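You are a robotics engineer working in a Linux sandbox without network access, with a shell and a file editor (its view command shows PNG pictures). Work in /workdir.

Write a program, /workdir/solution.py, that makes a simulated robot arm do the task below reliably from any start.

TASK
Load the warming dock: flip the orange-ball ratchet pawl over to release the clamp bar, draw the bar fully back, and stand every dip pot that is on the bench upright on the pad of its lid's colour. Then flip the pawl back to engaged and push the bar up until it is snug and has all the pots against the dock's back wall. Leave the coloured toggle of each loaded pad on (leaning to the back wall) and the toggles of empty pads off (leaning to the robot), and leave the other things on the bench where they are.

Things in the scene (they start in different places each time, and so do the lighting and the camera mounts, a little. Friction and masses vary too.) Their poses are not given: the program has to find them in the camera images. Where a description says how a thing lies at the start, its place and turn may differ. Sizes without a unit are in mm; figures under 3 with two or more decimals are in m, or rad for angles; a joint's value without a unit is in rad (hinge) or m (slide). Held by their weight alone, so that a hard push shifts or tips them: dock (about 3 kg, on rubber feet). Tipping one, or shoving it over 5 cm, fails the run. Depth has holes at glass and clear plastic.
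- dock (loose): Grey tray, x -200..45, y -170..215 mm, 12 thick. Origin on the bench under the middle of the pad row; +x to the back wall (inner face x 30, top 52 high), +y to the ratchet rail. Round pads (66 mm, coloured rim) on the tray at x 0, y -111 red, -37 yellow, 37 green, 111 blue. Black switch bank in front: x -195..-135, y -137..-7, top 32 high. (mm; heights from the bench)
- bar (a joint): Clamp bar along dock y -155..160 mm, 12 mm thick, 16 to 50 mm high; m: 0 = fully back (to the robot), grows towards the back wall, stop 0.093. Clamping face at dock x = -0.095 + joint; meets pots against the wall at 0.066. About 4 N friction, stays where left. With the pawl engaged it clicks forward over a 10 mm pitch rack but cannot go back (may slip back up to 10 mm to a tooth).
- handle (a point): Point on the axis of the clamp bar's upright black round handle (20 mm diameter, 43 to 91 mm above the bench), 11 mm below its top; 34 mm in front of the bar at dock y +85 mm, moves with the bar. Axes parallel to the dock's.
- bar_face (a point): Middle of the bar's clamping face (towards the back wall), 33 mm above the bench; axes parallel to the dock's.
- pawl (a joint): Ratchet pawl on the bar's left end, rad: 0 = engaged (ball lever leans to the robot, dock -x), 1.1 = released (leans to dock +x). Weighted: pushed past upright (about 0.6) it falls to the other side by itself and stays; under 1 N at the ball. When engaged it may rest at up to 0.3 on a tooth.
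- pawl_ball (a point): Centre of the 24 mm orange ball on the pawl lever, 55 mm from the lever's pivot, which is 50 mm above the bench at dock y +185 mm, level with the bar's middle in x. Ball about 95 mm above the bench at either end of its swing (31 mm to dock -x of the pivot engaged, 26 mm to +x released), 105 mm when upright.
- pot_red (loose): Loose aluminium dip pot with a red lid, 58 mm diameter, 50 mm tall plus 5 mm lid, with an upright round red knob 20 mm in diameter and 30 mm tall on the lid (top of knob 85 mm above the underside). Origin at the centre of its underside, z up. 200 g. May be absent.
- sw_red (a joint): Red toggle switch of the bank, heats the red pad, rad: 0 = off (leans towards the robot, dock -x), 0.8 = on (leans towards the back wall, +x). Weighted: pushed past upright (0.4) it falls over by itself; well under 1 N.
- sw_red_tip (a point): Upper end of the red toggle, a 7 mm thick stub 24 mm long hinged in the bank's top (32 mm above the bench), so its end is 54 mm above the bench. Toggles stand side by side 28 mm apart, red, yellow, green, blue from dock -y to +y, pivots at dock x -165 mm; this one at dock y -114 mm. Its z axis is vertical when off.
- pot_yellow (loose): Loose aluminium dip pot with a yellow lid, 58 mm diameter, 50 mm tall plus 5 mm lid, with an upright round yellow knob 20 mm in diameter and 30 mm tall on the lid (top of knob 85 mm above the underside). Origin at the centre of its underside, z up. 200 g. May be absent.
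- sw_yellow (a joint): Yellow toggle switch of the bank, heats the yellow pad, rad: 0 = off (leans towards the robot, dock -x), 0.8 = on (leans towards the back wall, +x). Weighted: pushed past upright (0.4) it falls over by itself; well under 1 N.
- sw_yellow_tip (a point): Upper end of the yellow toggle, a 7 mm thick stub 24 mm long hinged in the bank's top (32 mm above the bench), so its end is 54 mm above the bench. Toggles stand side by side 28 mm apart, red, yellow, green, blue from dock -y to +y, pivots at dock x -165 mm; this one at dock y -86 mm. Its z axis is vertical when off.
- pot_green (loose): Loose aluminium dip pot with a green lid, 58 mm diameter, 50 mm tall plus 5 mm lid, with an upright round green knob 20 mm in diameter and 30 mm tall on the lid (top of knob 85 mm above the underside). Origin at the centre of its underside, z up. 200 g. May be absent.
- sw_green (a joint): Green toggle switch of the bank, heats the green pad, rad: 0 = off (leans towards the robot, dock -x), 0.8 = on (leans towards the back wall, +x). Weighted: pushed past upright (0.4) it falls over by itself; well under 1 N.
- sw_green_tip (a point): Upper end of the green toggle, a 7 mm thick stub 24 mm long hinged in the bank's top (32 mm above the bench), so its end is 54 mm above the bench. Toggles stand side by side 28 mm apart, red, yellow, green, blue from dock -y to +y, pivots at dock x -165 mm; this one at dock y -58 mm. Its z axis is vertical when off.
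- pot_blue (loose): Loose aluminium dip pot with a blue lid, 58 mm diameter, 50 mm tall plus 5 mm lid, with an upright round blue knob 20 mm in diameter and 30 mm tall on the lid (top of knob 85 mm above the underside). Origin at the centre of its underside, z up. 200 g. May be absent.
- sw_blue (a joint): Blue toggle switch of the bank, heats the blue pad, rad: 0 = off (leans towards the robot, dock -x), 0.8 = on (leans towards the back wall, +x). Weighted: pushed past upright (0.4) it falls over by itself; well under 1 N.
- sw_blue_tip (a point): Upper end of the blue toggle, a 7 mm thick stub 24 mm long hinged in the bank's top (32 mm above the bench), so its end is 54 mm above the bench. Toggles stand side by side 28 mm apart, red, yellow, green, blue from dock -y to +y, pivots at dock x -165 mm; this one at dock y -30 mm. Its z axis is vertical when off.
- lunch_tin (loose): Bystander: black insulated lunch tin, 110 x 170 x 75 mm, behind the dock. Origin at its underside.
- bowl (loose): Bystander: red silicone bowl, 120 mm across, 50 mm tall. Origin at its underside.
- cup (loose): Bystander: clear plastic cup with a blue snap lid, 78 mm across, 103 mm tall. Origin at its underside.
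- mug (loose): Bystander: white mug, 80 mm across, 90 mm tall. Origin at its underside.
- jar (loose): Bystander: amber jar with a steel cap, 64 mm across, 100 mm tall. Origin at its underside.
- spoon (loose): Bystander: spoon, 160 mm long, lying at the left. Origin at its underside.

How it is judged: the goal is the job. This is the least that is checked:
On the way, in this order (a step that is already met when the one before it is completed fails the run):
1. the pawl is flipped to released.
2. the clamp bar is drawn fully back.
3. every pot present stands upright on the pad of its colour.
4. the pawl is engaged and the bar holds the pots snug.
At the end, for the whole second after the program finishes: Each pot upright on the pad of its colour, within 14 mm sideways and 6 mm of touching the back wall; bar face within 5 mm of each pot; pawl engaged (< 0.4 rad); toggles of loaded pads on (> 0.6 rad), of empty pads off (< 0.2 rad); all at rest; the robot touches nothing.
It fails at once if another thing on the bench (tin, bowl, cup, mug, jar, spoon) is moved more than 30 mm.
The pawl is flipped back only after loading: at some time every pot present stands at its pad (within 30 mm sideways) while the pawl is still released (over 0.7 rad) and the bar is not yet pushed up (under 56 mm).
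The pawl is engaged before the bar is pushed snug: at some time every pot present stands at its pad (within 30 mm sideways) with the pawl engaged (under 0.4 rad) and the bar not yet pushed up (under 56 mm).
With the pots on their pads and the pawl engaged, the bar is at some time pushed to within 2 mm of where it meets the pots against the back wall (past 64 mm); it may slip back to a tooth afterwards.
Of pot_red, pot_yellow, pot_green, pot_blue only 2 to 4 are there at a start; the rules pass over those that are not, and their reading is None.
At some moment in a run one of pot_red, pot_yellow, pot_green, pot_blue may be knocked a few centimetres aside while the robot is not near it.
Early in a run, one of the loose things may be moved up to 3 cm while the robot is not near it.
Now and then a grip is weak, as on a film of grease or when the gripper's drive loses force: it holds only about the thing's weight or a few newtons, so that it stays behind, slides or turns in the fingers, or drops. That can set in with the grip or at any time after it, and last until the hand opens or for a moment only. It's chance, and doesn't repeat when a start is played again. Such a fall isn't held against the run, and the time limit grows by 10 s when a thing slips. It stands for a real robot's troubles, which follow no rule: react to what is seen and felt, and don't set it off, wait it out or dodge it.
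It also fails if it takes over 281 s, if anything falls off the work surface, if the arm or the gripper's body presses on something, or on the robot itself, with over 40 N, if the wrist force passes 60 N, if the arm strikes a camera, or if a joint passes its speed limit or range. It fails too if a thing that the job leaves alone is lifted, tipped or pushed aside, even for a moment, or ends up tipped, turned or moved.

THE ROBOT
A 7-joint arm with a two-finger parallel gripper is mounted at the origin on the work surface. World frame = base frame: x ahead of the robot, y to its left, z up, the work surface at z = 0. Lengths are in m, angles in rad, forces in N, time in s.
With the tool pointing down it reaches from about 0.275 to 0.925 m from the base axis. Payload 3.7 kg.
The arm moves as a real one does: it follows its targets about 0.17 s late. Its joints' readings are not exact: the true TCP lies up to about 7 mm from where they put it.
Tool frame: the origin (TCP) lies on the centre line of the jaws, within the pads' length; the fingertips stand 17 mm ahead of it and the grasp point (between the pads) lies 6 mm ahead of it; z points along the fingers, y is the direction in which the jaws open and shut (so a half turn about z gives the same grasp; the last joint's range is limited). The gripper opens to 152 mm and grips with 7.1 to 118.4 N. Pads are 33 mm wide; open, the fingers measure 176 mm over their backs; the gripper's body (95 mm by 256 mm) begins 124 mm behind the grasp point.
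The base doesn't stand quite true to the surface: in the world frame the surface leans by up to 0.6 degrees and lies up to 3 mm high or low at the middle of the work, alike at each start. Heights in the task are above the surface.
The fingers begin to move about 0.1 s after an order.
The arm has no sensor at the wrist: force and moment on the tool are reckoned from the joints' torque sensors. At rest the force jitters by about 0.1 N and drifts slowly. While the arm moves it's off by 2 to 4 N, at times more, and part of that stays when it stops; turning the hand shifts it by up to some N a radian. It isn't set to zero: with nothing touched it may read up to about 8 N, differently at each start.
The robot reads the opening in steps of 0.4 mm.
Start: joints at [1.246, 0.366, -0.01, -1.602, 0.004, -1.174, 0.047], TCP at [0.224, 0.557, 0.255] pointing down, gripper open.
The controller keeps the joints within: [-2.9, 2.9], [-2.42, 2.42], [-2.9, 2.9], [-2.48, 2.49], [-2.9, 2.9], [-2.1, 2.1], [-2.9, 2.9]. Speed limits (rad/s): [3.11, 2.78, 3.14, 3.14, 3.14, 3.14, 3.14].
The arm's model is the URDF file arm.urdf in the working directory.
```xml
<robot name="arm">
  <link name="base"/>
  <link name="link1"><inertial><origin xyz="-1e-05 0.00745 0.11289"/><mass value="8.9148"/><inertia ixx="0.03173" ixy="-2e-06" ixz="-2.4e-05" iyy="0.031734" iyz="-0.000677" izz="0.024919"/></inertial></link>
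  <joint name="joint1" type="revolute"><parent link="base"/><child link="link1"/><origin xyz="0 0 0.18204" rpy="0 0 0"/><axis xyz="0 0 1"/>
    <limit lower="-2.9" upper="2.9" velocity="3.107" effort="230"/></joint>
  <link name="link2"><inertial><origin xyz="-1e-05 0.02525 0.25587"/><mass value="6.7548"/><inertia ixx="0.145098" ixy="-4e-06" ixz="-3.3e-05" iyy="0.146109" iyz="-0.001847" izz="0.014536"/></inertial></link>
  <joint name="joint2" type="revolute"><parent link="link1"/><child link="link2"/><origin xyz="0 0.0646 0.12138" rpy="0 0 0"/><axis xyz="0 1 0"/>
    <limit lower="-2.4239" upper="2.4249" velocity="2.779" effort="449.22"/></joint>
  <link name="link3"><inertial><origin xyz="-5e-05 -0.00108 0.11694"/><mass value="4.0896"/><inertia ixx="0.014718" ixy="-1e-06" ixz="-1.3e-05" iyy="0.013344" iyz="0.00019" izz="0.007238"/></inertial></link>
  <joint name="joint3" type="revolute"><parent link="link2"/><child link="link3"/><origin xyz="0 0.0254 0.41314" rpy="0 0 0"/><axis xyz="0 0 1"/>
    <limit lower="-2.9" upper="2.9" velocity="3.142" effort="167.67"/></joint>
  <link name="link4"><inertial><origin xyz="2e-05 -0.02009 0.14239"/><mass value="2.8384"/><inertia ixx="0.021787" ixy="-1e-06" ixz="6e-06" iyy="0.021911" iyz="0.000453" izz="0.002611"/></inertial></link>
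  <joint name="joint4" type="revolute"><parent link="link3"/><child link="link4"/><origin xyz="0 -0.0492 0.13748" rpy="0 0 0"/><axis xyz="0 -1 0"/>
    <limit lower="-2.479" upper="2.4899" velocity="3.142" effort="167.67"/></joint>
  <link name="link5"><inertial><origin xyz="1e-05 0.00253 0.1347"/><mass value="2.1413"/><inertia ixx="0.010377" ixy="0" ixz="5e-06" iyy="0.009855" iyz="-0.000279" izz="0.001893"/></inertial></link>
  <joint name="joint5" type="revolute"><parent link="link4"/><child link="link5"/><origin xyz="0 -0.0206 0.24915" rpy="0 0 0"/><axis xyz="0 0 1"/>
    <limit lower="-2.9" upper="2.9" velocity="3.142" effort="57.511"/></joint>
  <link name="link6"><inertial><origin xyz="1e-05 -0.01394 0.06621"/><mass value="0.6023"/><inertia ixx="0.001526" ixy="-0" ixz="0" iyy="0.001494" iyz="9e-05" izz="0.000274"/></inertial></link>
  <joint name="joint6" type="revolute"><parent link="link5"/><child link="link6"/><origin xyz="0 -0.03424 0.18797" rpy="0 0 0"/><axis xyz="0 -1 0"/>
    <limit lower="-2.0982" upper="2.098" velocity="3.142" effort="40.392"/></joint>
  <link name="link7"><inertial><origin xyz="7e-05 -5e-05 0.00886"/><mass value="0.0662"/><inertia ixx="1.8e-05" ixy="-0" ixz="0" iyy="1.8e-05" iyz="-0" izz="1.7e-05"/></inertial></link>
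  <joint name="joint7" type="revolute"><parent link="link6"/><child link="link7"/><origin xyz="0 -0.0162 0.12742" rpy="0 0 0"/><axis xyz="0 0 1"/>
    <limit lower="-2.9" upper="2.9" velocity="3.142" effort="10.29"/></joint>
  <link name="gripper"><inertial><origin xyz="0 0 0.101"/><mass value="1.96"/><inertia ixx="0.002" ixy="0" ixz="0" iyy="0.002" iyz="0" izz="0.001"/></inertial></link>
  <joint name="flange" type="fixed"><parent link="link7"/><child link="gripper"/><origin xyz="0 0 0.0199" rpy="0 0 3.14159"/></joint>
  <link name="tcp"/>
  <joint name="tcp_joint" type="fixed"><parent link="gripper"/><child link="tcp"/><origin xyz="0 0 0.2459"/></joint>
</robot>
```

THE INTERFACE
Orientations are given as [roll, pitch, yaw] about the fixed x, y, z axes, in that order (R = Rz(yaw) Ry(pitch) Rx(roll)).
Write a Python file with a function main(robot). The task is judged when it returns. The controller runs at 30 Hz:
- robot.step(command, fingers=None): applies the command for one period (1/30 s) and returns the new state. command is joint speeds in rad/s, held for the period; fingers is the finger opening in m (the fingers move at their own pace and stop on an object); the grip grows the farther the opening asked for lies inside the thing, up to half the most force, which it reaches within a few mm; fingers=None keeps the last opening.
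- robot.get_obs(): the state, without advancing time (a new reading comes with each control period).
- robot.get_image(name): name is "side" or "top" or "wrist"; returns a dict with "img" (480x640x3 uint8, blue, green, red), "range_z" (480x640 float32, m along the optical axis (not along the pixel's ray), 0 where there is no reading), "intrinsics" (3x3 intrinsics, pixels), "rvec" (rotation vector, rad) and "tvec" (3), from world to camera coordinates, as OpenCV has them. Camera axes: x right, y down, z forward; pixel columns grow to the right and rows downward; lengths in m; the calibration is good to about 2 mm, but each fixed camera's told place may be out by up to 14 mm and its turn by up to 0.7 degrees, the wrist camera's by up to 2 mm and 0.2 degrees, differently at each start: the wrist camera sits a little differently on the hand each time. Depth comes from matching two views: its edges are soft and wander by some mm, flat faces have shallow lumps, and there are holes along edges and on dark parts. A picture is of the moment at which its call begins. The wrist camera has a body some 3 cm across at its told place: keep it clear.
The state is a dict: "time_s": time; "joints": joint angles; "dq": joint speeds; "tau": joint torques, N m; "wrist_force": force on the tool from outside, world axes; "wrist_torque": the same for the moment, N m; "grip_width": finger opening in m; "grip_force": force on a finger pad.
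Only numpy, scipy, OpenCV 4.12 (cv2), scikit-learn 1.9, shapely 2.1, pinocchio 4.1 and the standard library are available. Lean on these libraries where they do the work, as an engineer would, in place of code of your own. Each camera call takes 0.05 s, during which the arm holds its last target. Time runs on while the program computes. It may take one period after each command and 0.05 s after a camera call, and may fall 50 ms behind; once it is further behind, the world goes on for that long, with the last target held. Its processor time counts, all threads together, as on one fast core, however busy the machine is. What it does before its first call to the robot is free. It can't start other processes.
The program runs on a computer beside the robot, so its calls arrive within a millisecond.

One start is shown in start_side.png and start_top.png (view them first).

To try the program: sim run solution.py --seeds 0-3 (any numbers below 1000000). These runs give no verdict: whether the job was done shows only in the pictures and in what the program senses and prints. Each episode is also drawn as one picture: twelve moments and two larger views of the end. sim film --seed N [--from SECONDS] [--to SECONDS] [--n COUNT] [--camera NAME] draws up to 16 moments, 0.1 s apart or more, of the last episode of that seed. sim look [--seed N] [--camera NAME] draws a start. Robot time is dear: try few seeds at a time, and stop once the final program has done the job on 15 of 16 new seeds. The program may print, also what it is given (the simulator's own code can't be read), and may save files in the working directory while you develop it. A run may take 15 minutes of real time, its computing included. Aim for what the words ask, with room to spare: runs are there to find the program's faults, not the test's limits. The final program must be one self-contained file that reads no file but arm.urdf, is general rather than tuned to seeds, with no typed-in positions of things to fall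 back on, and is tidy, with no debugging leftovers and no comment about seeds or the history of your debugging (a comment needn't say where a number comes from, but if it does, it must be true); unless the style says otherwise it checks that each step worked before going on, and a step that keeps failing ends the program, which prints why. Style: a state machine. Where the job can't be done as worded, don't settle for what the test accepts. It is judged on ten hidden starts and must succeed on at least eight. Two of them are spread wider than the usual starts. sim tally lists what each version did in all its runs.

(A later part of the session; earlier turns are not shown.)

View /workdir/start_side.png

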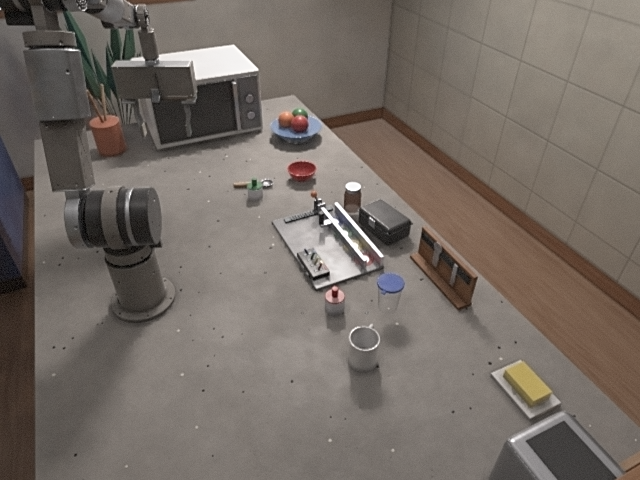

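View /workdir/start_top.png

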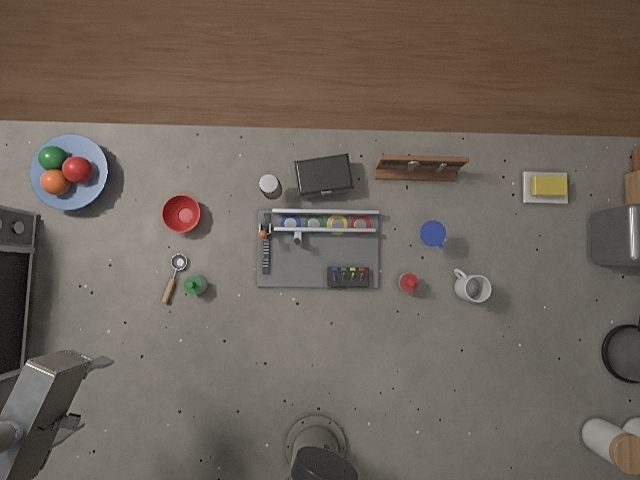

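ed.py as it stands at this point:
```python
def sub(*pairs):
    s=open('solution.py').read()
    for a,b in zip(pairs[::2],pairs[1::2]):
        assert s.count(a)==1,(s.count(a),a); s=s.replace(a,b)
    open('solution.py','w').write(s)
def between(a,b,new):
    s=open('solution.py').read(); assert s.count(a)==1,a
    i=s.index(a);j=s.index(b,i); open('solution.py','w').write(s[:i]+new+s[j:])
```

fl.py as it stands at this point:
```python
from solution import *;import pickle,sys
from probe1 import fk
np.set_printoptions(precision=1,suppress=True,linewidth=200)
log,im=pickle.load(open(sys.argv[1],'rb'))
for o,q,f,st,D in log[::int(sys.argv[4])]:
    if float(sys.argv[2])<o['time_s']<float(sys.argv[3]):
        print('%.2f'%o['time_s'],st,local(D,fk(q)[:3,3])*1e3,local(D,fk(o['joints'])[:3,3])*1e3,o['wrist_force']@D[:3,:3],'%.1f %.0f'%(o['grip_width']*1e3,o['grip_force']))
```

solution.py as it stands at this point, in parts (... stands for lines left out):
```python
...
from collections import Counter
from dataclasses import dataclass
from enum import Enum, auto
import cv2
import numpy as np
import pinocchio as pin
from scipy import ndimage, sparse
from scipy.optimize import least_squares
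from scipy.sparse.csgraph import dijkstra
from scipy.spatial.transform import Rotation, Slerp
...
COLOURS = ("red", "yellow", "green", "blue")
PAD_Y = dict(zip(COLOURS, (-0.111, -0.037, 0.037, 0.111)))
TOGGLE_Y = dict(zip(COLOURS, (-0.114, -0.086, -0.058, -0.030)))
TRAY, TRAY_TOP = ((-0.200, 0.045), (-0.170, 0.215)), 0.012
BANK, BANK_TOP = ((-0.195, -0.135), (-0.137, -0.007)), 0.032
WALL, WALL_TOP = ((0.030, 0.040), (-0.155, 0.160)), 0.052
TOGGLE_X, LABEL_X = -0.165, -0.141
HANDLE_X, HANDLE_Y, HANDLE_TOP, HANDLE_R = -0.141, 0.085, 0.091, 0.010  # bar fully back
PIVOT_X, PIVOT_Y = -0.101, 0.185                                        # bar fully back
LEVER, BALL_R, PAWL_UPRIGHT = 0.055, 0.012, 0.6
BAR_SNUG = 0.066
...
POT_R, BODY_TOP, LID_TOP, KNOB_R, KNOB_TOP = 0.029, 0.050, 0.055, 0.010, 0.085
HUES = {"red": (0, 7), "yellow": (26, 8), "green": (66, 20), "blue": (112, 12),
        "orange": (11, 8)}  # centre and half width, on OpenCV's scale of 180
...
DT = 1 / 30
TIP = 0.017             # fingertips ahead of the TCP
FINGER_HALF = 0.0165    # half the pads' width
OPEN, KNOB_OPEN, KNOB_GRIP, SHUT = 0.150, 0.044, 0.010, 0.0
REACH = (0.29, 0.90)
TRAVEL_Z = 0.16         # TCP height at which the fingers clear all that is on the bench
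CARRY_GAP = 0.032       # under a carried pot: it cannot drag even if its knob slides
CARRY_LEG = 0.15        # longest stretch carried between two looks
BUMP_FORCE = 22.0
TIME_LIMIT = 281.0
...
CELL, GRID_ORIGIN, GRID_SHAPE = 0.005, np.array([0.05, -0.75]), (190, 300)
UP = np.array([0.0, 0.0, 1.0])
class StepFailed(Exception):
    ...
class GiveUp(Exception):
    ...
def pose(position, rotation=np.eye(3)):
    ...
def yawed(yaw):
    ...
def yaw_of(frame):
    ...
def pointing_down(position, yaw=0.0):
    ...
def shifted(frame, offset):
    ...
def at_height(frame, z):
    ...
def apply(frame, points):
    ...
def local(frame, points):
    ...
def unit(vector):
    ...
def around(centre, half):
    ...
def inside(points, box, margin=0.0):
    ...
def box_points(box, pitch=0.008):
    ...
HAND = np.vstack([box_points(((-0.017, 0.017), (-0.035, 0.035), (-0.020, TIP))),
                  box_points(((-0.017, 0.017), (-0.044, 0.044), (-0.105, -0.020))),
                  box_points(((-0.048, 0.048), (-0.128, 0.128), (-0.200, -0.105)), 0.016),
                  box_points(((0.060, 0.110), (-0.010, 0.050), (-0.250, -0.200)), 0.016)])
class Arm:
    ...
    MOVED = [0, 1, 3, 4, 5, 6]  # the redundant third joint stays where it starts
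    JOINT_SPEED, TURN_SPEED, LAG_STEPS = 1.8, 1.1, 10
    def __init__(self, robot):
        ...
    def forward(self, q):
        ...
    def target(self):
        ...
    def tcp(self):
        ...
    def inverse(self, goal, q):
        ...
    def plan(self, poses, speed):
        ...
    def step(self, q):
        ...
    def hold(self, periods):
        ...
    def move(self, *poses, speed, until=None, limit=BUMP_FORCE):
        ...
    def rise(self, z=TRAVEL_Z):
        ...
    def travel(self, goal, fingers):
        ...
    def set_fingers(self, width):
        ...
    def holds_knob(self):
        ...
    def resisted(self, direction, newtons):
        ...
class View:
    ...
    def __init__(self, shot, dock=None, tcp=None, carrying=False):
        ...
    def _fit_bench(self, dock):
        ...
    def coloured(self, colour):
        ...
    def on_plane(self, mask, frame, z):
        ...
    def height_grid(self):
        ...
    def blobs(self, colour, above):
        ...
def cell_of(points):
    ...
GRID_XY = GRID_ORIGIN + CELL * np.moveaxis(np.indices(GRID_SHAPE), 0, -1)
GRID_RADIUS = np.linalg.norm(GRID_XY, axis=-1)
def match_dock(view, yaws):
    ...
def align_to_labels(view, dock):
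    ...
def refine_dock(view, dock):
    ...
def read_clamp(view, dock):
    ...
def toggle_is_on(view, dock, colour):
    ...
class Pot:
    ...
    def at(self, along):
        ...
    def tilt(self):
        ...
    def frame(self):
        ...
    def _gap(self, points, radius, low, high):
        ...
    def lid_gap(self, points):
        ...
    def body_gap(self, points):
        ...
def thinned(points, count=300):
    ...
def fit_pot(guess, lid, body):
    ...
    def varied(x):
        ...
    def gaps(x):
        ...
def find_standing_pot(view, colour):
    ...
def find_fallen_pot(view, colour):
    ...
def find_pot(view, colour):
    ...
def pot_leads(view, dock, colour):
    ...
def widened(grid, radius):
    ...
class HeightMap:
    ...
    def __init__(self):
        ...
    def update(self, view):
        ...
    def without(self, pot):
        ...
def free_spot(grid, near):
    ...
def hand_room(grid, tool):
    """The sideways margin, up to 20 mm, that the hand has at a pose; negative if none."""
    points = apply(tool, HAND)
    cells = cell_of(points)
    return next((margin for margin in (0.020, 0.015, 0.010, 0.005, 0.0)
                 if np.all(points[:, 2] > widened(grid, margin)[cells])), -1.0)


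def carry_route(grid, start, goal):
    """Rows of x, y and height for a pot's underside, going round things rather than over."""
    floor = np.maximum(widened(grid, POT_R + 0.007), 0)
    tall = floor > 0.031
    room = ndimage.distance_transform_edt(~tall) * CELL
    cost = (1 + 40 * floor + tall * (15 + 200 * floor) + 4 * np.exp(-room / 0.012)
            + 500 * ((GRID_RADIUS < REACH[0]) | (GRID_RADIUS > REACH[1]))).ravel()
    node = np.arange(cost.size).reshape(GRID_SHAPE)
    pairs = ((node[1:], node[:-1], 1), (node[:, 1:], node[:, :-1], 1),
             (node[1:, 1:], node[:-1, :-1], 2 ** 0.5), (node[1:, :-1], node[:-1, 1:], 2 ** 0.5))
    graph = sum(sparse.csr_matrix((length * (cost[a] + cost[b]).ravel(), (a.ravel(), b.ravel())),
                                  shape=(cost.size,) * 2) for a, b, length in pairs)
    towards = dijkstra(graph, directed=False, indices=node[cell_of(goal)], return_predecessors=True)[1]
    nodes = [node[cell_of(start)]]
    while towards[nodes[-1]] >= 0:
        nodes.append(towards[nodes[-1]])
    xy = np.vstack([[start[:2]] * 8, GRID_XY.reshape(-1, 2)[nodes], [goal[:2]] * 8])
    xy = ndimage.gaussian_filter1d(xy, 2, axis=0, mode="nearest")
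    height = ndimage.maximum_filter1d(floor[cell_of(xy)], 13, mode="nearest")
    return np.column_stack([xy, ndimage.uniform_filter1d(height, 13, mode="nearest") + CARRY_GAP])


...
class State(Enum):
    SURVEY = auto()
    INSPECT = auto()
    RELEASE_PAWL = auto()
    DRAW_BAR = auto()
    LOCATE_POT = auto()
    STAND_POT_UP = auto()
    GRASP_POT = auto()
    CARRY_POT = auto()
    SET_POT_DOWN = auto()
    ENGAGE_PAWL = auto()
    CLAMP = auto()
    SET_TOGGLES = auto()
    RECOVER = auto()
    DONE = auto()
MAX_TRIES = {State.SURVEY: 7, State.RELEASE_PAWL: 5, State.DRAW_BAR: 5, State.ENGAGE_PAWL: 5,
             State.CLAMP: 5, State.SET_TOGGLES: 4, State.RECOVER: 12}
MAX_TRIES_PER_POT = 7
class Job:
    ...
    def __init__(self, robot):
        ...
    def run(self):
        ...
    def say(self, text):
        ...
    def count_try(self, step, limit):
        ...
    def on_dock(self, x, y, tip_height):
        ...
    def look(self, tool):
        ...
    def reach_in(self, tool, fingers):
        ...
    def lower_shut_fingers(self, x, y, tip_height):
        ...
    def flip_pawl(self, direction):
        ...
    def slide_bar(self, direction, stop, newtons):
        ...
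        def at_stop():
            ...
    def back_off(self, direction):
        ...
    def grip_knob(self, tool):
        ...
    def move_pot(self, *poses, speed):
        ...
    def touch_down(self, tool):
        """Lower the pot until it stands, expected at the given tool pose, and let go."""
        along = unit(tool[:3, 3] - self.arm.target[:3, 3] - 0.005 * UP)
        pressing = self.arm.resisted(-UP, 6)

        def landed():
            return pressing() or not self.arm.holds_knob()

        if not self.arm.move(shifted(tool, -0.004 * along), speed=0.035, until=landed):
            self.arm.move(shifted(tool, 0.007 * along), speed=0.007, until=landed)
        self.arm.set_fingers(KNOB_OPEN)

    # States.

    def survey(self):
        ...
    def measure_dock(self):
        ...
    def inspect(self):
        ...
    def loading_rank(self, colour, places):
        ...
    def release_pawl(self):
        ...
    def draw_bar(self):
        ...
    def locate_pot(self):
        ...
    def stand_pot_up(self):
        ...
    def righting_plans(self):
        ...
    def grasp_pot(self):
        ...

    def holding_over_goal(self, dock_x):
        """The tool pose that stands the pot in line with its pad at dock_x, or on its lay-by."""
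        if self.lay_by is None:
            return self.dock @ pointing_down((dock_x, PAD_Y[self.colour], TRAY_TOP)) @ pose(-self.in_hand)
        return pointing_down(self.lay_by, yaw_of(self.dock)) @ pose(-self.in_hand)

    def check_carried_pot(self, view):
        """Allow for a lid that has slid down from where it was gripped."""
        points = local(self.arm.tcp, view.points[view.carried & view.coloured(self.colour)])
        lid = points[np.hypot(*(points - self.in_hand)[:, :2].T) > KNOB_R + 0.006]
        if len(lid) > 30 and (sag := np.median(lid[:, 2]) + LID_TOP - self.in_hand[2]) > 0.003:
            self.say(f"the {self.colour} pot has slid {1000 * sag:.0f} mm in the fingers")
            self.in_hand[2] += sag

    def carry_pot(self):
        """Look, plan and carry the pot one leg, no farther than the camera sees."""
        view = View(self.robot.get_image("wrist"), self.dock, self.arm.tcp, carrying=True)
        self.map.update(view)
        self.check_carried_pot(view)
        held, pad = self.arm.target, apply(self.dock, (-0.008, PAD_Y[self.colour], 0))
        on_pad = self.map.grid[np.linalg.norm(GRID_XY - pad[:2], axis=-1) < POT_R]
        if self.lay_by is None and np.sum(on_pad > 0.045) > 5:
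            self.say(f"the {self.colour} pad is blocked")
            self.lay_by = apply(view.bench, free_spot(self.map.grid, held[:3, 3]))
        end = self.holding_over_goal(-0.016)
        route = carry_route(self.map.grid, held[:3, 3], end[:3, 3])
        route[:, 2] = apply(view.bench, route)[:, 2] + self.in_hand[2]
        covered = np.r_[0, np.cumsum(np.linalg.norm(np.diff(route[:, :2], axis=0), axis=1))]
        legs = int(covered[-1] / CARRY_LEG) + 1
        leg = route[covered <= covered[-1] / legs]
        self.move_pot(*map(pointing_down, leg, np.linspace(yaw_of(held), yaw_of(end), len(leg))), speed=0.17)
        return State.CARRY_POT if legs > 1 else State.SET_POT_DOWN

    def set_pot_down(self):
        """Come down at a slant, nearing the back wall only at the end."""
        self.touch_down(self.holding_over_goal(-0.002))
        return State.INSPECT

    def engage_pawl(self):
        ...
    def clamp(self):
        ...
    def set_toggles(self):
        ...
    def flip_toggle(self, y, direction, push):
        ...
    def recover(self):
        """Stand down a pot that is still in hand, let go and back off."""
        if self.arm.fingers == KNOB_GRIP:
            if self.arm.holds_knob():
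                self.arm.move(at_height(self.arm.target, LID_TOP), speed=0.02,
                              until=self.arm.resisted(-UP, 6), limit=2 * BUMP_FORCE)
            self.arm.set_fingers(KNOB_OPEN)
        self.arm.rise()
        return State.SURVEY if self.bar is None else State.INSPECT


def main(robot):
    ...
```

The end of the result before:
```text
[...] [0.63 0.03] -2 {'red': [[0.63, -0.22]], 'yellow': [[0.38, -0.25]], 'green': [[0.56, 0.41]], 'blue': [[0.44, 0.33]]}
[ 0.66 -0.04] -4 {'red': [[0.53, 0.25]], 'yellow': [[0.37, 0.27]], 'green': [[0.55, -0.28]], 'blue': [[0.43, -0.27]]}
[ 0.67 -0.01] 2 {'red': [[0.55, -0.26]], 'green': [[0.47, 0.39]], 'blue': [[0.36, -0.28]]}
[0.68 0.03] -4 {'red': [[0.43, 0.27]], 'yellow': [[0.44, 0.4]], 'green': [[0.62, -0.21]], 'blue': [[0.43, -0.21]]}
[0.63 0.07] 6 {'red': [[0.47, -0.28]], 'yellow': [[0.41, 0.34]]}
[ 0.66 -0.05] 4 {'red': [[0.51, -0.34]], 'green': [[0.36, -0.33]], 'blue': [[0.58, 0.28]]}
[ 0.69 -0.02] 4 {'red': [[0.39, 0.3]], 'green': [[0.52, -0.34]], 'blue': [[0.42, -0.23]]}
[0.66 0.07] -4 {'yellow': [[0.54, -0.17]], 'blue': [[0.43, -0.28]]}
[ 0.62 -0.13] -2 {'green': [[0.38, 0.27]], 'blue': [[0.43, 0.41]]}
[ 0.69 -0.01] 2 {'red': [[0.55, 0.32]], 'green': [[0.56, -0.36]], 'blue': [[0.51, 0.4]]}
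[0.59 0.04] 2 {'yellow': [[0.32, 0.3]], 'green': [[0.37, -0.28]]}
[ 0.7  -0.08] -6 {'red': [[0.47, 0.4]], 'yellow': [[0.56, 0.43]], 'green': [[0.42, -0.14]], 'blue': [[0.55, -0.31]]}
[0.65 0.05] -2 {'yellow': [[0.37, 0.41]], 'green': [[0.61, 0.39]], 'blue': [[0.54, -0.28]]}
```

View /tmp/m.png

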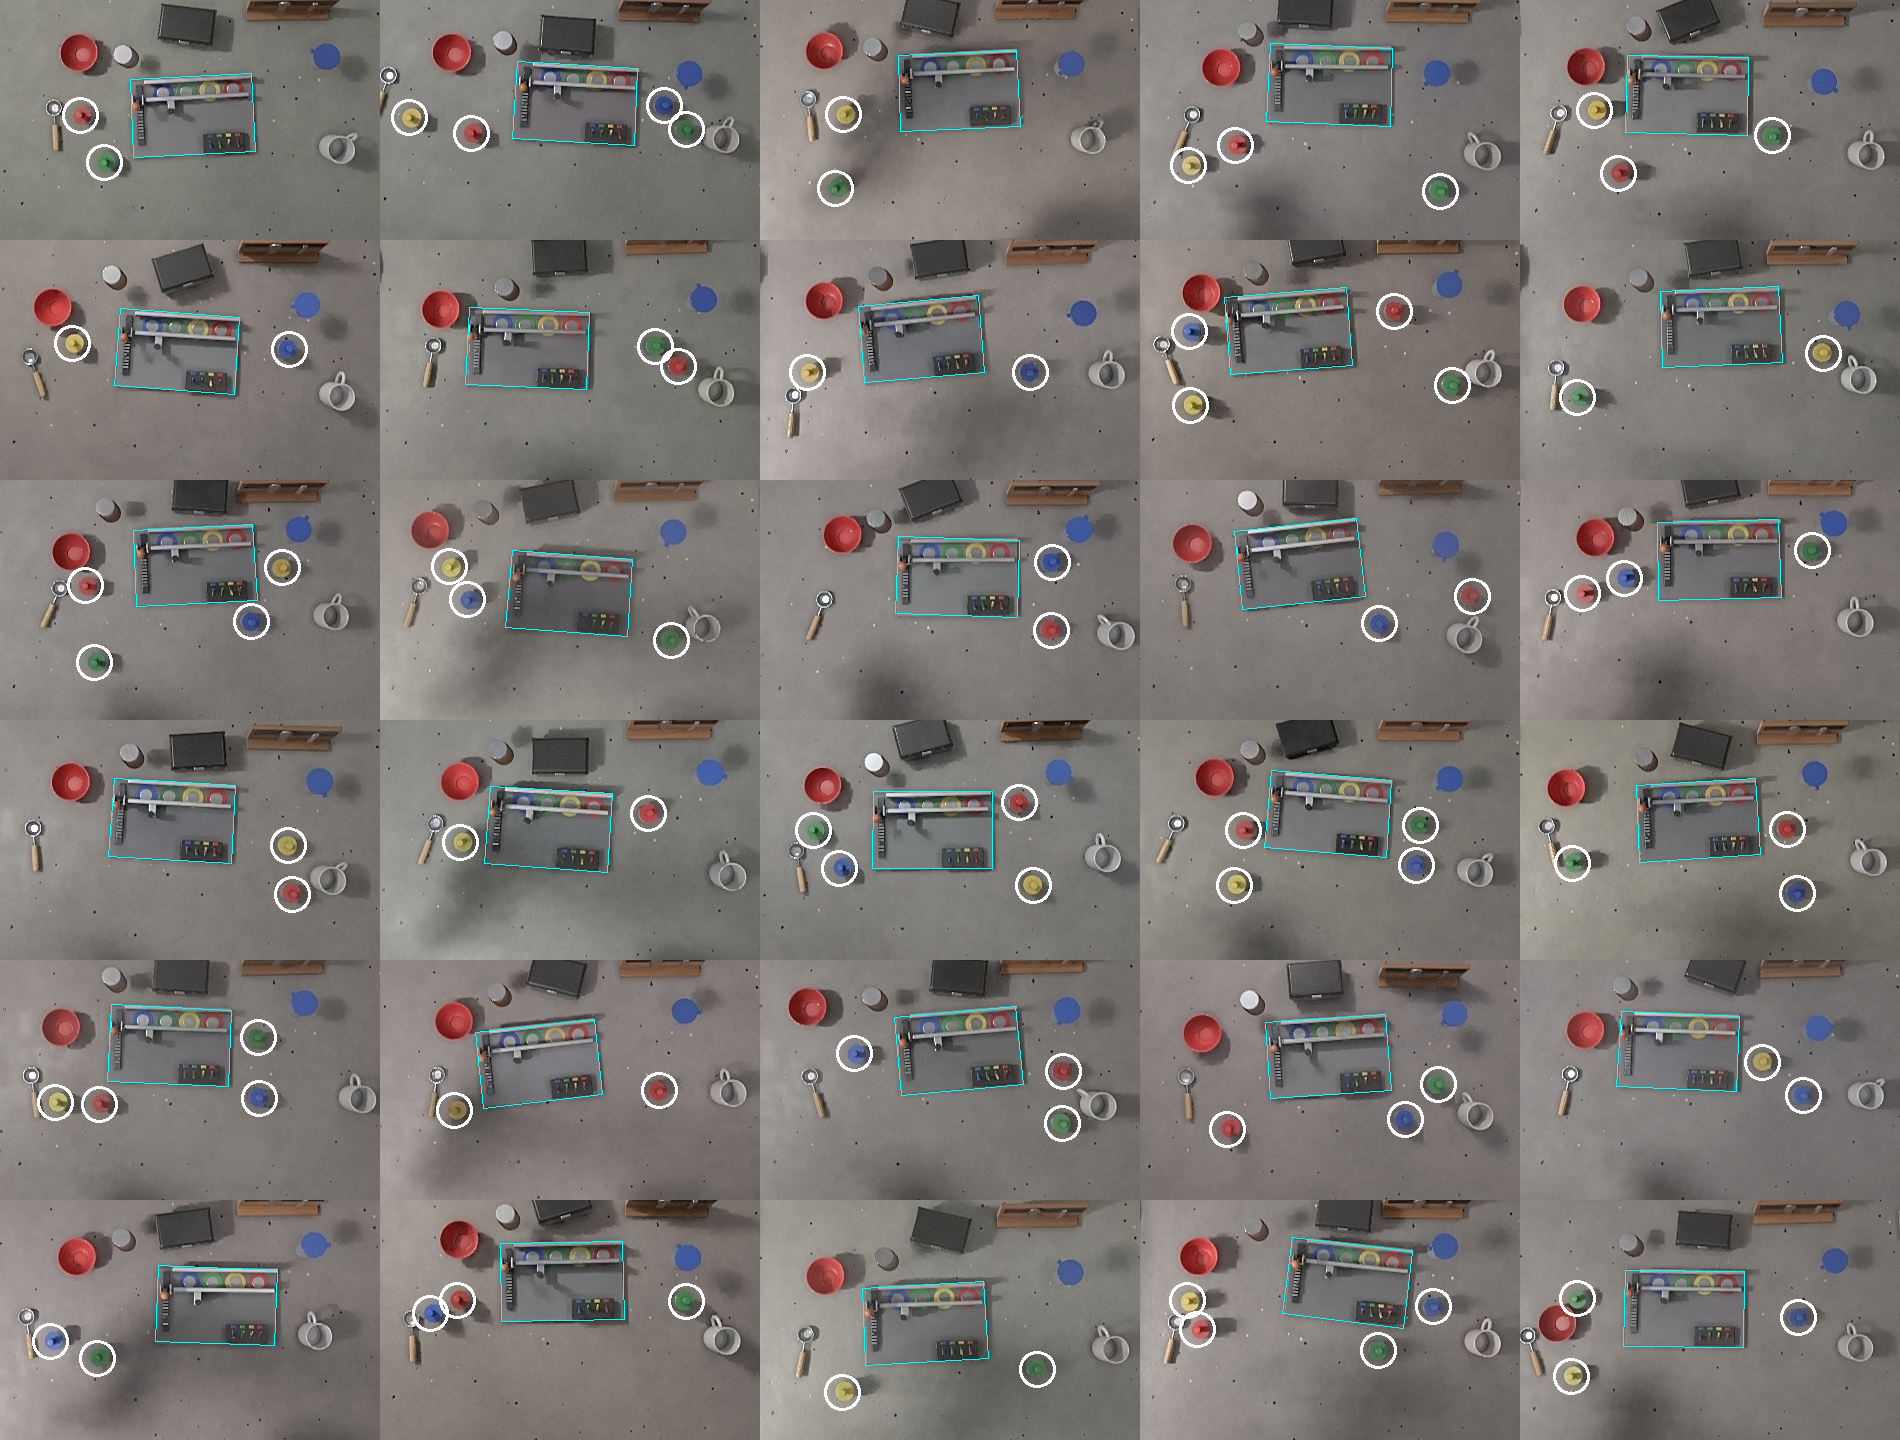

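```bash
cd /workdir; python3 - <<'E'
from ed import *
sub("def carry_route(grid, start, goal):","def carry_route(grid, dock, start, goal):",
'''    room = ndimage.distance_transform_edt(~tall) * CELL
    cost = (1 + 40 * floor + tall * (15 + 200 * floor) + 4 * np.exp(-room / 0.012)
''','''    on_tray = inside((GRID_XY - dock[:2, 3]) @ dock[:2, :2], TRAY, 0.012)
    bystander = widened(np.where(on_tray, 0, grid), POT_R + 0.007) > 0.009
    room = ndimage.distance_transform_edt(~(tall | bystander)) * CELL
    cost = (1 + 40 * floor + tall * (15 + 200 * floor) + 60 * bystander + 4 * np.exp(-room / 0.012)
''',"carry_route(self.map.grid, held","carry_route(self.map.grid, self.dock, held")
E
cat > hook_tip.py <<'E'

def _run(self):
    self.survey(); self.inspect()
    for c,az in zip([c for c in COLOURS if self.leads[c]],(0.3,1.9,3.4,5.0)):
        self.colour=c
        try:
            self.locate_pot(); self.grasp_pot()
            p=np.array([0.36,np.sign(self.pot.base[1])*0.10,0.0]); p=free_spot(widened(self.map.grid,.03),p)
            self.move_pot(at_height(self.arm.target,.21),speed=.2)
            ax=yawed(az)[:,0]; yaw=(az-np.pi/2+np.pi/2)%np.pi-np.pi/2
            T=pose([*p[:2],.21],pin.exp3(ax*1.0)@pointing_down(p,yaw)[:3,:3])
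            self.move_pot(T,speed=.3); self.move_pot(at_height(T,.075),speed=.1); self.arm.set_fingers(.08); self.arm.hold(10); self.arm.rise(.21)
            s=self.locate_pot(); self.say(f"{c} {s} {self.pot}")
            if s is State.STAND_POT_UP:
                self.stand_pot_up(); s=self.locate_pot(); self.say(f"after: {s} {self.pot}")
        except StepFailed as e:
            self.say(str(e)); self.recover()
Job.run=_run
E
cat solution.py hook.py hook_tip.py > dev.py; time sim run dev.py --seeds 7
```

```text
seed 7: ran (78.08 s, 0.78 s of it while the program computed)
  peaks (forces smoothed over 0.04 s; joint_speed as a share of its limit): {'wrist_N': 42.54, 'joint_speed': 0.51}
  printed:
       0.0 s  on the bench: red, green, blue
       3.3 s  bar 77.7 mm, pawl 0.09 rad
      24.0 s  red State.STAND_POT_UP Pot(base=array([ 0.3862541 , -0.20286545,  0.02925391]), axis=array([-0.26333612, -0.9646791 ,  0.00695084]))
      24.0 s  the red pot lies on its side
      46.2 s  after: State.GRASP_POT Pot(base=array([ 0.37644076, -0.21425745,  0.00081869]), axis=array([-0.01274907,  0.01616118,  0.99978812]))
      55.9 s  the green pot slipped out of the fingers
      67.9 s  cannot reach [ 0.285 -0.33   0.21 ]
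    data/run_63286.pkl
seed 7 drawn, picture: /workdir/pics/film_39_7.png
1 run

real	2m1.054s
user	0m0.034s
sys	0m0.017s
```

```bash
cd /workdir; cat > pk.py <<'E'
import pickle,sys,numpy as np,itertools
log,im=pickle.load(open(sys.argv[1],'rb'));b=np.median([l[0]['wrist_force'] for l in log],0)
for st,g in itertools.groupby(log,lambda l:l[3]):
    g=list(g);f=[np.linalg.norm(l[0]['wrist_force']-b) for l in g];k=np.argmax(f);print(st,'%.1f-%.1f peak %.0f at %.1f'%(g[0][0]['time_s'],g[-1][0]['time_s'],f[k],g[k][0]['time_s']))
E
python3 pk.py data/run_63286.pkl; python3 fl.py data/run_63286.pkl 27 40 7;python3 fl.py data/run_63286.pkl 52 57 6; sim film --seed 7 --from 24 --to 44 --n 12 --camera wrist
```

```text
inspect 0.5-3.3 peak 7 at 0.9
locate_pot 3.5-7.0 peak 5 at 6.0
grasp_pot 7.1-19.8 peak 6 at 18.9
locate_pot 19.9-24.0 peak 4 at 23.0
stand_pot_up 24.2-41.0 peak 23 at 38.2
locate_pot 41.0-50.5 peak 5 at 49.4
grasp_pot 50.6-55.9 peak 4 at 54.8
recover 56.0-57.4 peak 5 at 57.0
locate_pot 57.4-61.6 peak 4 at 57.7
grasp_pot 61.6-67.9 peak 5 at 67.1
recover 67.9-76.8 peak 43 at 75.0
27.01 stand_pot_up [-264.3 -312.5  152.9] [-263.7 -312.6  157.6] [-0.3 -4.3 -2. ] 43.9 0
27.24 stand_pot_up [-264.3 -312.2  126.4] [-261.6 -315.6  143.1] [-1.8 -6.4 -0.4] 43.9 0
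27.48 stand_pot_up [-264.4 -311.9   99.3] [-263.  -313.1  114.3] [-2.  -3.6 -0.6] 43.9 0
27.71 stand_pot_up [-264.4 -311.7   72.1] [-263.9 -312.7   87. ] [-0.8 -4.6 -0.7] 43.9 0
27.94 stand_pot_up [-264.4 -311.5   56.5] [-264.2 -312.    62.3] [-1.1 -3.4 -2.8] 43.9 0
28.18 stand_pot_up [-264.4 -311.5   56.5] [-264.1 -312.1   57.2] [-2.7 -4.3  0.3] 43.9 0
28.41 stand_pot_up [-264.4 -311.1   56.1] [-264.  -312.3   57. ] [-2.4 -4.1  0.1] 43.9 0
28.64 stand_pot_up [-263.1 -305.2   50.1] [-264.1 -310.4   54.2] [-1.6 -2.7 -0.4] 43.9 0
28.88 stand_pot_up [-261.8 -298.9   43.7] [-264.  -305.1   47.3] [-2.3 -4.1 -1.4] 43.9 0
29.11 stand_pot_up [-260.4 -292.7   37.3] [-261.5 -297.3   41. ] [-0.  -3.8 -1.5] 43.9 0
29.34 stand_pot_up [-259.3 -287.3   31.9] [-259.8 -290.6   34.7] [-1.3 -5.  -0.5] 43.9 0
29.57 stand_pot_up [-259.3 -287.3   31.8] [-259.3 -288.1   32.2] [-1.7 -3.2 -1.5] 43.9 0
29.81 stand_pot_up [-259.3 -287.3   31.8] [-259.2 -288.1   32.1] [-2.4 -3.3 -1.4] 43.9 0
30.04 stand_pot_up [-259.3 -287.3   31.8] [-259.2 -288.1   32.1] [-2.8 -3.2 -1.2] 19.0 59
30.27 stand_pot_up [-259.3 -287.3   36.6] [-259.2 -288.1   32.1] [-2.9 -3.3 -1. ] 19.0 59
30.51 stand_pot_up [-259.2 -287.6   63.8] [-258.7 -286.7   44.5] [-2.5 -2.1 -4.2] 19.0 59
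30.74 stand_pot_up [-259.2 -287.8   91.8] [-259.8 -285.9   76.5] [-3.  -2.5 -2.7] 19.0 59
30.98 stand_pot_up [-259.1 -288.1  119.8] [-259.8 -287.6  104.9] [-2.4 -4.4 -2.8] 19.0 59
31.21 stand_pot_up [-259.1 -288.4  147.8] [-259.1 -288.6  133.1] [-1.4 -3.6 -3. ] 19.0 59
31.44 stand_pot_up [-259.  -288.7  175.8] [-258.9 -289.   161.1] [-1.4 -3.8 -4.4] 19.0 59
31.68 stand_pot_up [-259.  -288.9  203. ] [-258.8 -289.4  189.1] [-2.7 -4.3 -3.4] 19.0 59
31.91 stand_pot_up [-258.9 -289.   207.8] [-258.3 -289.4  206.8] [-2.6 -4.6 -2.4] 19.0 59
32.14 stand_pot_up [-258.9 -289.   207.8] [-258.6 -289.1  207.9] [-2.2 -4.4 -1.7] 19.0 59
32.38 stand_pot_up [-258.7 -287.2  207.8] [-259.2 -289.2  208.6] [-4.1 -3.8 -3.2] 19.0 59
32.61 stand_pot_up [-257.6 -276.5  207.9] [-257.4 -286.3  207.8] [-3.2 -3.8 -2.1] 19.0 59
32.84 stand_pot_up [-256.3 -264.8  208. ] [-255.9 -274.1  210.7] [-2.3 -4.9 -2.4] 19.0 59
33.08 stand_pot_up [-255.1 -253.1  208.1] [-255.7 -262.2  211.4] [-3.  -5.  -2.4] 19.0 59
33.31 stand_pot_up [-254.4 -246.4  208.2] [-253.4 -250.7  212.6] [-1.1 -4.  -0.8] 19.0 59
33.54 stand_pot_up [-253.8 -241.4  208.2] [-252.1 -245.   212.3] [-0.7 -3.  -3.9] 19.0 59
33.77 stand_pot_up [-253.1 -234.7  208.3] [-247.3 -239.   215.7] [-0.9 -2.4 -1. ] 19.0 59
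34.01 stand_pot_up [-251.9 -223.1  208.4] [-247.4 -229.9  215.8] [-1.5 -3.5 -0. ] 19.0 59
34.24 stand_pot_up [-251.2 -217.2  208.4] [-245.3 -216.9  212. ] [-3.  -3.3 -2.6] 19.0 59
34.48 stand_pot_up [-251.2 -217.2  208.4] [-246.1 -215.4  211.8] [-0.9 -2.  -1.9] 19.0 59
34.71 stand_pot_up [-251.2 -217.2  208.3] [-249.5 -217.1  210.1] [-2.3 -1.9 -1.5] 19.0 59
34.94 stand_pot_up [-251.3 -217.   188.6] [-251.9 -218.5  203.6] [-2.6 -3.7 -1.5] 19.0 59
35.17 stand_pot_up [-251.3 -216.7  160.9] [-250.8 -216.6  176.2] [-2.3 -3.8 -0.3] 19.0 59
35.41 stand_pot_up [-251.4 -216.5  133.2] [-249.9 -215.   148.3] [-0.9 -3.4 -1.1] 19.0 59
35.64 stand_pot_up [-251.4 -216.2  106.2] [-249.5 -214.3  120.6] [-2.1 -2.9 -1.4] 19.0 59
35.88 stand_pot_up [-251.4 -216.2  101.5] [-251.  -215.5  102.9] [-1.4 -3.1 -1.5] 19.0 59
36.11 stand_pot_up [-251.4 -216.2  101.5] [-250.5 -215.8  101.9] [-1.9 -2.6 -1.9] 19.0 59
36.34 stand_pot_up [-251.4 -216.1   98. ] [-250.2 -215.8  101.5] [-1.9 -2.2 -0.8] 19.0 59
36.58 stand_pot_up [-251.5 -216.    90. ] [-250.5 -215.7   94.6] [-2.2 -3.1 -1.6] 19.0 59
36.81 stand_pot_up [-251.5 -216.    85.5] [-250.8 -215.7   87.1] [-2.9 -1.8 -1.3] 19.0 59
37.04 stand_pot_up [-251.5 -216.    85.5] [-250.7 -215.7   85.7] [-3.5 -2.9 -1.2] 19.0 59
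37.27 stand_pot_up [-251.5 -216.    85.1] [-250.6 -215.6   85.7] [-2.5 -3.1 -1.5] 19.0 59
37.51 stand_pot_up [-251.5 -216.    83.5] [-250.5 -215.5   84.7] [-3.2 -1.3 -1.4] 19.0 59
37.74 stand_pot_up [-251.5 -216.    81.9] [-250.6 -215.5   82.9] [-1.  -1.5 -3.4] 19.0 59
37.98 stand_pot_up [-251.5 -215.9   80.3] [-250.5 -215.4   81.3] [-1.4 -1.9 -2.8] 19.0 59
38.21 stand_pot_up [-251.5 -215.9   78.7] [-250.6 -216.1   80.4] [-3.4  6.  18.3] 19.0 59
38.44 stand_pot_up [-251.5 -215.9   79.6] [-250.6 -216.6   80.4] [-2.2  4.6 13.6] 19.0 59
38.67 stand_pot_up [-251.5 -215.9   79.6] [-250.6 -216.6   80.4] [-2.   4.7 13.3] 19.0 59
38.91 stand_pot_up [-251.5 -215.9   79.6] [-250.6 -216.5   80.2] [-1.6 -1.4  2. ] 41.3 0
39.14 stand_pot_up [-251.5 -215.9   79.6] [-250.6 -216.5   80.2] [-1.2 -1.3  1.6] 43.9 0
39.38 stand_pot_up [-251.5 -216.    89.5] [-250.6 -216.4   80.2] [-0.9 -2.1  0.5] 43.9 0
39.61 stand_pot_up [-251.4 -216.3  112.7] [-256.4 -218.3   97.8] [-3.6 -3.3  1.2] 43.9 0
39.84 stand_pot_up [-251.4 -216.5  135.8] [-252.8 -218.8  123.5] [-4.  -2.4  0.1] 43.9 0
52.11 grasp_pot [-145.3  328.1  124.3] [-142.5  329.7  141.6] [-0.  -4.2  0.3] 43.9 0
52.31 grasp_pot [-145.4  328.2  112.5] [-144.7  328.2  118.6] [-1.9 -4.3 -0.3] 43.9 0
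52.51 grasp_pot [-145.4  328.2  112.5] [-144.6  328.3  113.5] [ 1.4 -4.6 -0.3] 43.9 0
52.71 grasp_pot [-145.4  328.2  112.5] [-144.5  328.4  113.3] [ 0.5 -4.  -0.8] 43.9 0
52.91 grasp_pot [-145.4  328.2  107.3] [-144.3  328.6  112.6] [ 0.3 -4.3 -1.1] 43.9 0
53.11 grasp_pot [-145.4  328.2   99.6] [-144.6  328.4  105.4] [ 0.9 -3.2  0.7] 43.9 0
53.31 grasp_pot [-145.4  328.2   91.8] [-144.8  328.4   97.2] [-0.7 -3.5  0.7] 43.9 0
53.51 grasp_pot [-145.4  328.2   84. ] [-144.7  328.5   89.5] [-0.3 -2.9  0.7] 43.9 0
53.71 grasp_pot [-145.3  328.2   77.6] [-144.4  328.    81.9] [-2.4 -5.1  0.7] 43.9 0
53.91 grasp_pot [-145.3  328.2   77.5] [-144.4  327.7   78.3] [-0.5 -3.4  1.4] 43.9 0
54.11 grasp_pot [-145.3  328.2   77.5] [-144.2  327.9   78.3] [-0.3 -3.2  1.4] 43.9 0
54.31 grasp_pot [-145.3  328.2   77.5] [-144.3  327.9   78.2] [-0.2 -3.2  1. ] 23.1 0
54.51 grasp_pot [-145.3  328.2   77.5] [-144.3  327.9   78.2] [-1.1 -3.1 -0.6] 19.0 59
54.71 grasp_pot [-145.3  328.2   84.1] [-144.3  327.9   78.2] [-1.4 -3.6 -0.7] 19.0 59
54.91 grasp_pot [-145.3  328.1   93.9] [-148.7  324.3   80.9] [-0.3 -4.1 -3.4] 19.0 59
55.11 grasp_pot [-145.3  328.   103.7] [-146.   326.3   95.6] [ 0.7 -4.3 -3. ] 19.0 59
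55.31 grasp_pot [-145.3  327.9  112.8] [-144.7  327.3  107.6] [ 1.3 -3.7 -0.2] 19.7 13
55.51 grasp_pot [-145.3  327.9  113.5] [-144.1  327.6  113.8] [ 0.8 -2.5  0.7] 12.3 0
55.71 grasp_pot [-145.3  327.9  113.5] [-144.7  328.2  114.1] [ 1.4 -2.   0.4] 10.0 0
55.91 grasp_pot [-145.3  327.9  113.5] [-144.7  328.2  114.1] [ 1.3 -2.7  0.2] 10.0 0
56.11 recover [-145.3  327.9  113.5] [-144.7  328.2  114.1] [ 1.3 -2.2  0.3] 17.5 0
56.31 recover [-145.3  327.9  113.5] [-144.6  328.2  114.1] [ 1.2 -2.6  0. ] 43.2 0
56.51 recover [-145.3  327.9  113.5] [-144.6  328.2  114.1] [ 1.4 -2.4  0.2] 43.9 0
56.71 recover [-145.3  327.8  124. ] [-145.1  327.8  115.5] [ 1.3 -3.3 -1. ] 43.9 0
56.91 recover [-145.2  327.4  157.3] [-145.   327.7  138.2] [ 0.2 -3.9  0.1] 43.9 0
picture: /workdir/pics/part_0_7.png
```

```bash
cd /workdir; python3 - <<'E'
from ed import *
sub("speed=0.035, until=landed","speed=0.015, until=landed","LID_TOP), speed=0.02,","LID_TOP), speed=0.01,",
'''    def check_carried_pot(self, view):
        """Allow for a lid that has slid down from where it was gripped."""
''','''    def look_past_pot(self):
        """Take a wrist picture, and allow for a pot that has slid down in the fingers."""
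        view = View(self.robot.get_image("wrist"), self.dock, self.arm.tcp, carrying=True)
        self.map.update(view)
''','''            self.in_hand[2] += sag
''','''            self.in_hand[2] += sag
        return view
''','''        view = View(self.robot.get_image("wrist"), self.dock, self.arm.tcp, carrying=True)
        self.map.update(view)
        self.check_carried_pot(view)
''','''        view = self.look_past_pot()
''','''        self.touch_down(self.holding_over_goal(-0.002))''','''        self.look_past_pot()
        self.touch_down(self.holding_over_goal(-0.002))''')
E
cat > hook_drop.py <<'E'

_done=set(); _st=_Rec.step; _n=[0]
def _step(s,c,f=None):
    j=s.job
    if s.st=='carry_pot' and j.colour not in _done:
        x,y,_=local(j.dock,j.arm.tcp[:3,3])
        if x>-.09 and (-.192<y<-.15 or .17<y<(.235,.205)[len(_done)%2]): _done.add(j.colour);_n[0]=5;j.say(f'STAGED DROP {j.colour} {x:.3f} {y:.3f}')
    if _n[0]: _n[0]-=1; f=.023
    return _st(s,c,f)
_Rec.step=_step
E
cat solution.py hook.py hook_drop.py > dev.py; time sim run dev.py --seeds 5-6
```

```text
seed 5: stopped at 118.57 s: the program stopped with an error, or used up its computing time (118.57 s, 6.09 s of it while the program computed)
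  peaks (forces smoothed over 0.04 s; joint_speed as a share of its limit): {'wrist_N': 16.42, 'joint_speed': 0.38}
  printed:
    Traceback (most recent call last):
      File "/workdir/dev.py", line 994, in main
        pickle.dump((r.log,r.im),open(fn,'wb'))
        ~~~~~~~~~~~^^^^^^^^^^^^^^^^^^^^^^^^^^^^
    OSError: [Errno 27] File too large
       0.0 s  on the bench: yellow, blue
       3.2 s  bar 74.5 mm, pawl 0.19 rad
      11.9 s  bar 74.1 mm, pawl 1.09 rad
      24.7 s  bar 1.7 mm, pawl 1.07 rad
      27.4 s  on the bench: yellow, blue
      30.6 s  bar 1.1 mm, pawl 1.08 rad
      40.5 s  STAGED DROP yellow -0.030 -0.189
      41.3 s  CARRY_POT failed: the yellow pot slipped out of the fingers
      44.5 s  bar 1.0 mm, pawl 1.08 rad
      64.3 s  bar 2.0 mm, pawl 1.06 rad, yellow at +0.3 +1.8 mm
      84.2 s  STAGED DROP blue -0.014 0.201
      85.0 s  CARRY_POT failed: the blue pot slipped out of the fingers
      88.0 s  bar 1.4 mm, pawl 1.07 rad, yellow at +0.1 +2.0 mm
      91.3 s  the blue pot lies on its side
      91.3 s  STAND_POT_UP failed: no room to stand the blue pot up
      93.1 s  bar 1.8 mm, pawl 1.06 rad, yellow at +0.1 +1.7 mm
      96.5 s  the blue pot lies on its side
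      96.5 s  STAND_POT_UP failed: no room to stand the blue pot up
      98.2 s  bar 1.2 mm, pawl 1.07 rad, yellow at +0.2 +1.7 mm
     101.5 s  the blue pot lies on its side
     101.5 s  STAND_POT_UP failed: no room to stand the blue pot up
     103.3 s  bar 1.3 mm, pawl 1.07 rad, yellow at -0.0 +1.6 mm
     106.7 s  the blue pot lies on its side
     106.7 s  STAND_POT_UP failed: no room to stand the blue pot up
     108.4 s  bar 1.5 mm, pawl 1.07 rad, yellow at +0.4 +2.0 mm
     111.7 s  the blue pot lies on its side
     111.7 s  STAND_POT_UP failed: no room to stand the blue pot up
     113.5 s  bar 1.2 mm, pawl 1.08 rad, yellow at +0.3 +1.5 mm
     116.8 s  the blue pot lies on its side
     116.8 s  STAND_POT_UP failed: no room to stand the blue pot up
     118.5 s  bar 1.4 mm, pawl 1.07 rad, yellow at +0.1 +1.8 mm
     118.5 s  giving up loading the blue pot has not worked in 7 tries
    data/run_47563.pkl
seed 6: stopped at 80.98 s: the program stopped with an error, or used up its computing time (80.98 s, 4.94 s of it while the program computed)
  peaks (forces smoothed over 0.04 s; joint_speed as a share of its limit): {'wrist_N': 14.06, 'joint_speed': 0.25}
  printed:
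    Traceback (most recent call last):
      File "/workdir/dev.py", line 994, in main
        pickle.dump((r.log,r.im),open(fn,'wb'))
        ~~~~~~~~~~~^^^^^^^^^^^^^^^^^^^^^^^^^^^^
    OSError: [Errno 27] File too large
       0.0 s  on the bench: red, yellow, green, blue
       3.3 s  bar 88.2 mm, pawl 0.09 rad
      11.9 s  bar 87.7 mm, pawl 1.10 rad
      25.0 s  bar 0.9 mm, pawl 1.07 rad
      28.0 s  on the bench: red, yellow, green, blue
      31.3 s  bar 1.0 mm, pawl 1.07 rad
      41.0 s  STAGED DROP yellow 0.010 0.234
      41.8 s  CARRY_POT failed: the yellow pot slipped out of the fingers
      44.9 s  bar 0.9 mm, pawl 1.08 rad
      48.5 s  the yellow pot lies on its side
      48.5 s  STAND_POT_UP failed: no room to stand the yellow pot up
      50.9 s  bar 0.4 mm, pawl 1.08 rad
      54.7 s  the yellow pot lies on its side
      54.7 s  STAND_POT_UP failed: no room to stand the yellow pot up
      57.0 s  bar 1.1 mm, pawl 1.07 rad
      60.7 s  the yellow pot lies on its side
      60.7 s  STAND_POT_UP failed: no room to stand the yellow pot up
      62.9 s  bar 0.9 mm, pawl 1.07 rad
      66.7 s  the yellow pot lies on its side
      66.7 s  STAND_POT_UP failed: no room to stand the yellow pot up
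      68.9 s  bar 1.0 mm, pawl 1.06 rad
      72.8 s  the yellow pot lies on its side
      72.8 s  STAND_POT_UP failed: no room to stand the yellow pot up
      75.0 s  bar 0.7 mm, pawl 1.07 rad
      78.7 s  the yellow pot lies on its side
      78.7 s  STAND_POT_UP failed: no room to stand the yellow pot up
      80.9 s  bar 0.7 mm, pawl 1.07 rad
      80.9 s  giving up loading the yellow pot has not worked in 7 tries
    data/run_70620.pkl
seed 5 drawn, picture: /workdir/pics/film_41_5.png
seed 6 drawn, picture: /workdir/pics/film_41_6.png
2 run

real	2m45.633s
user	0m0.046s
sys	0m0.008s
```

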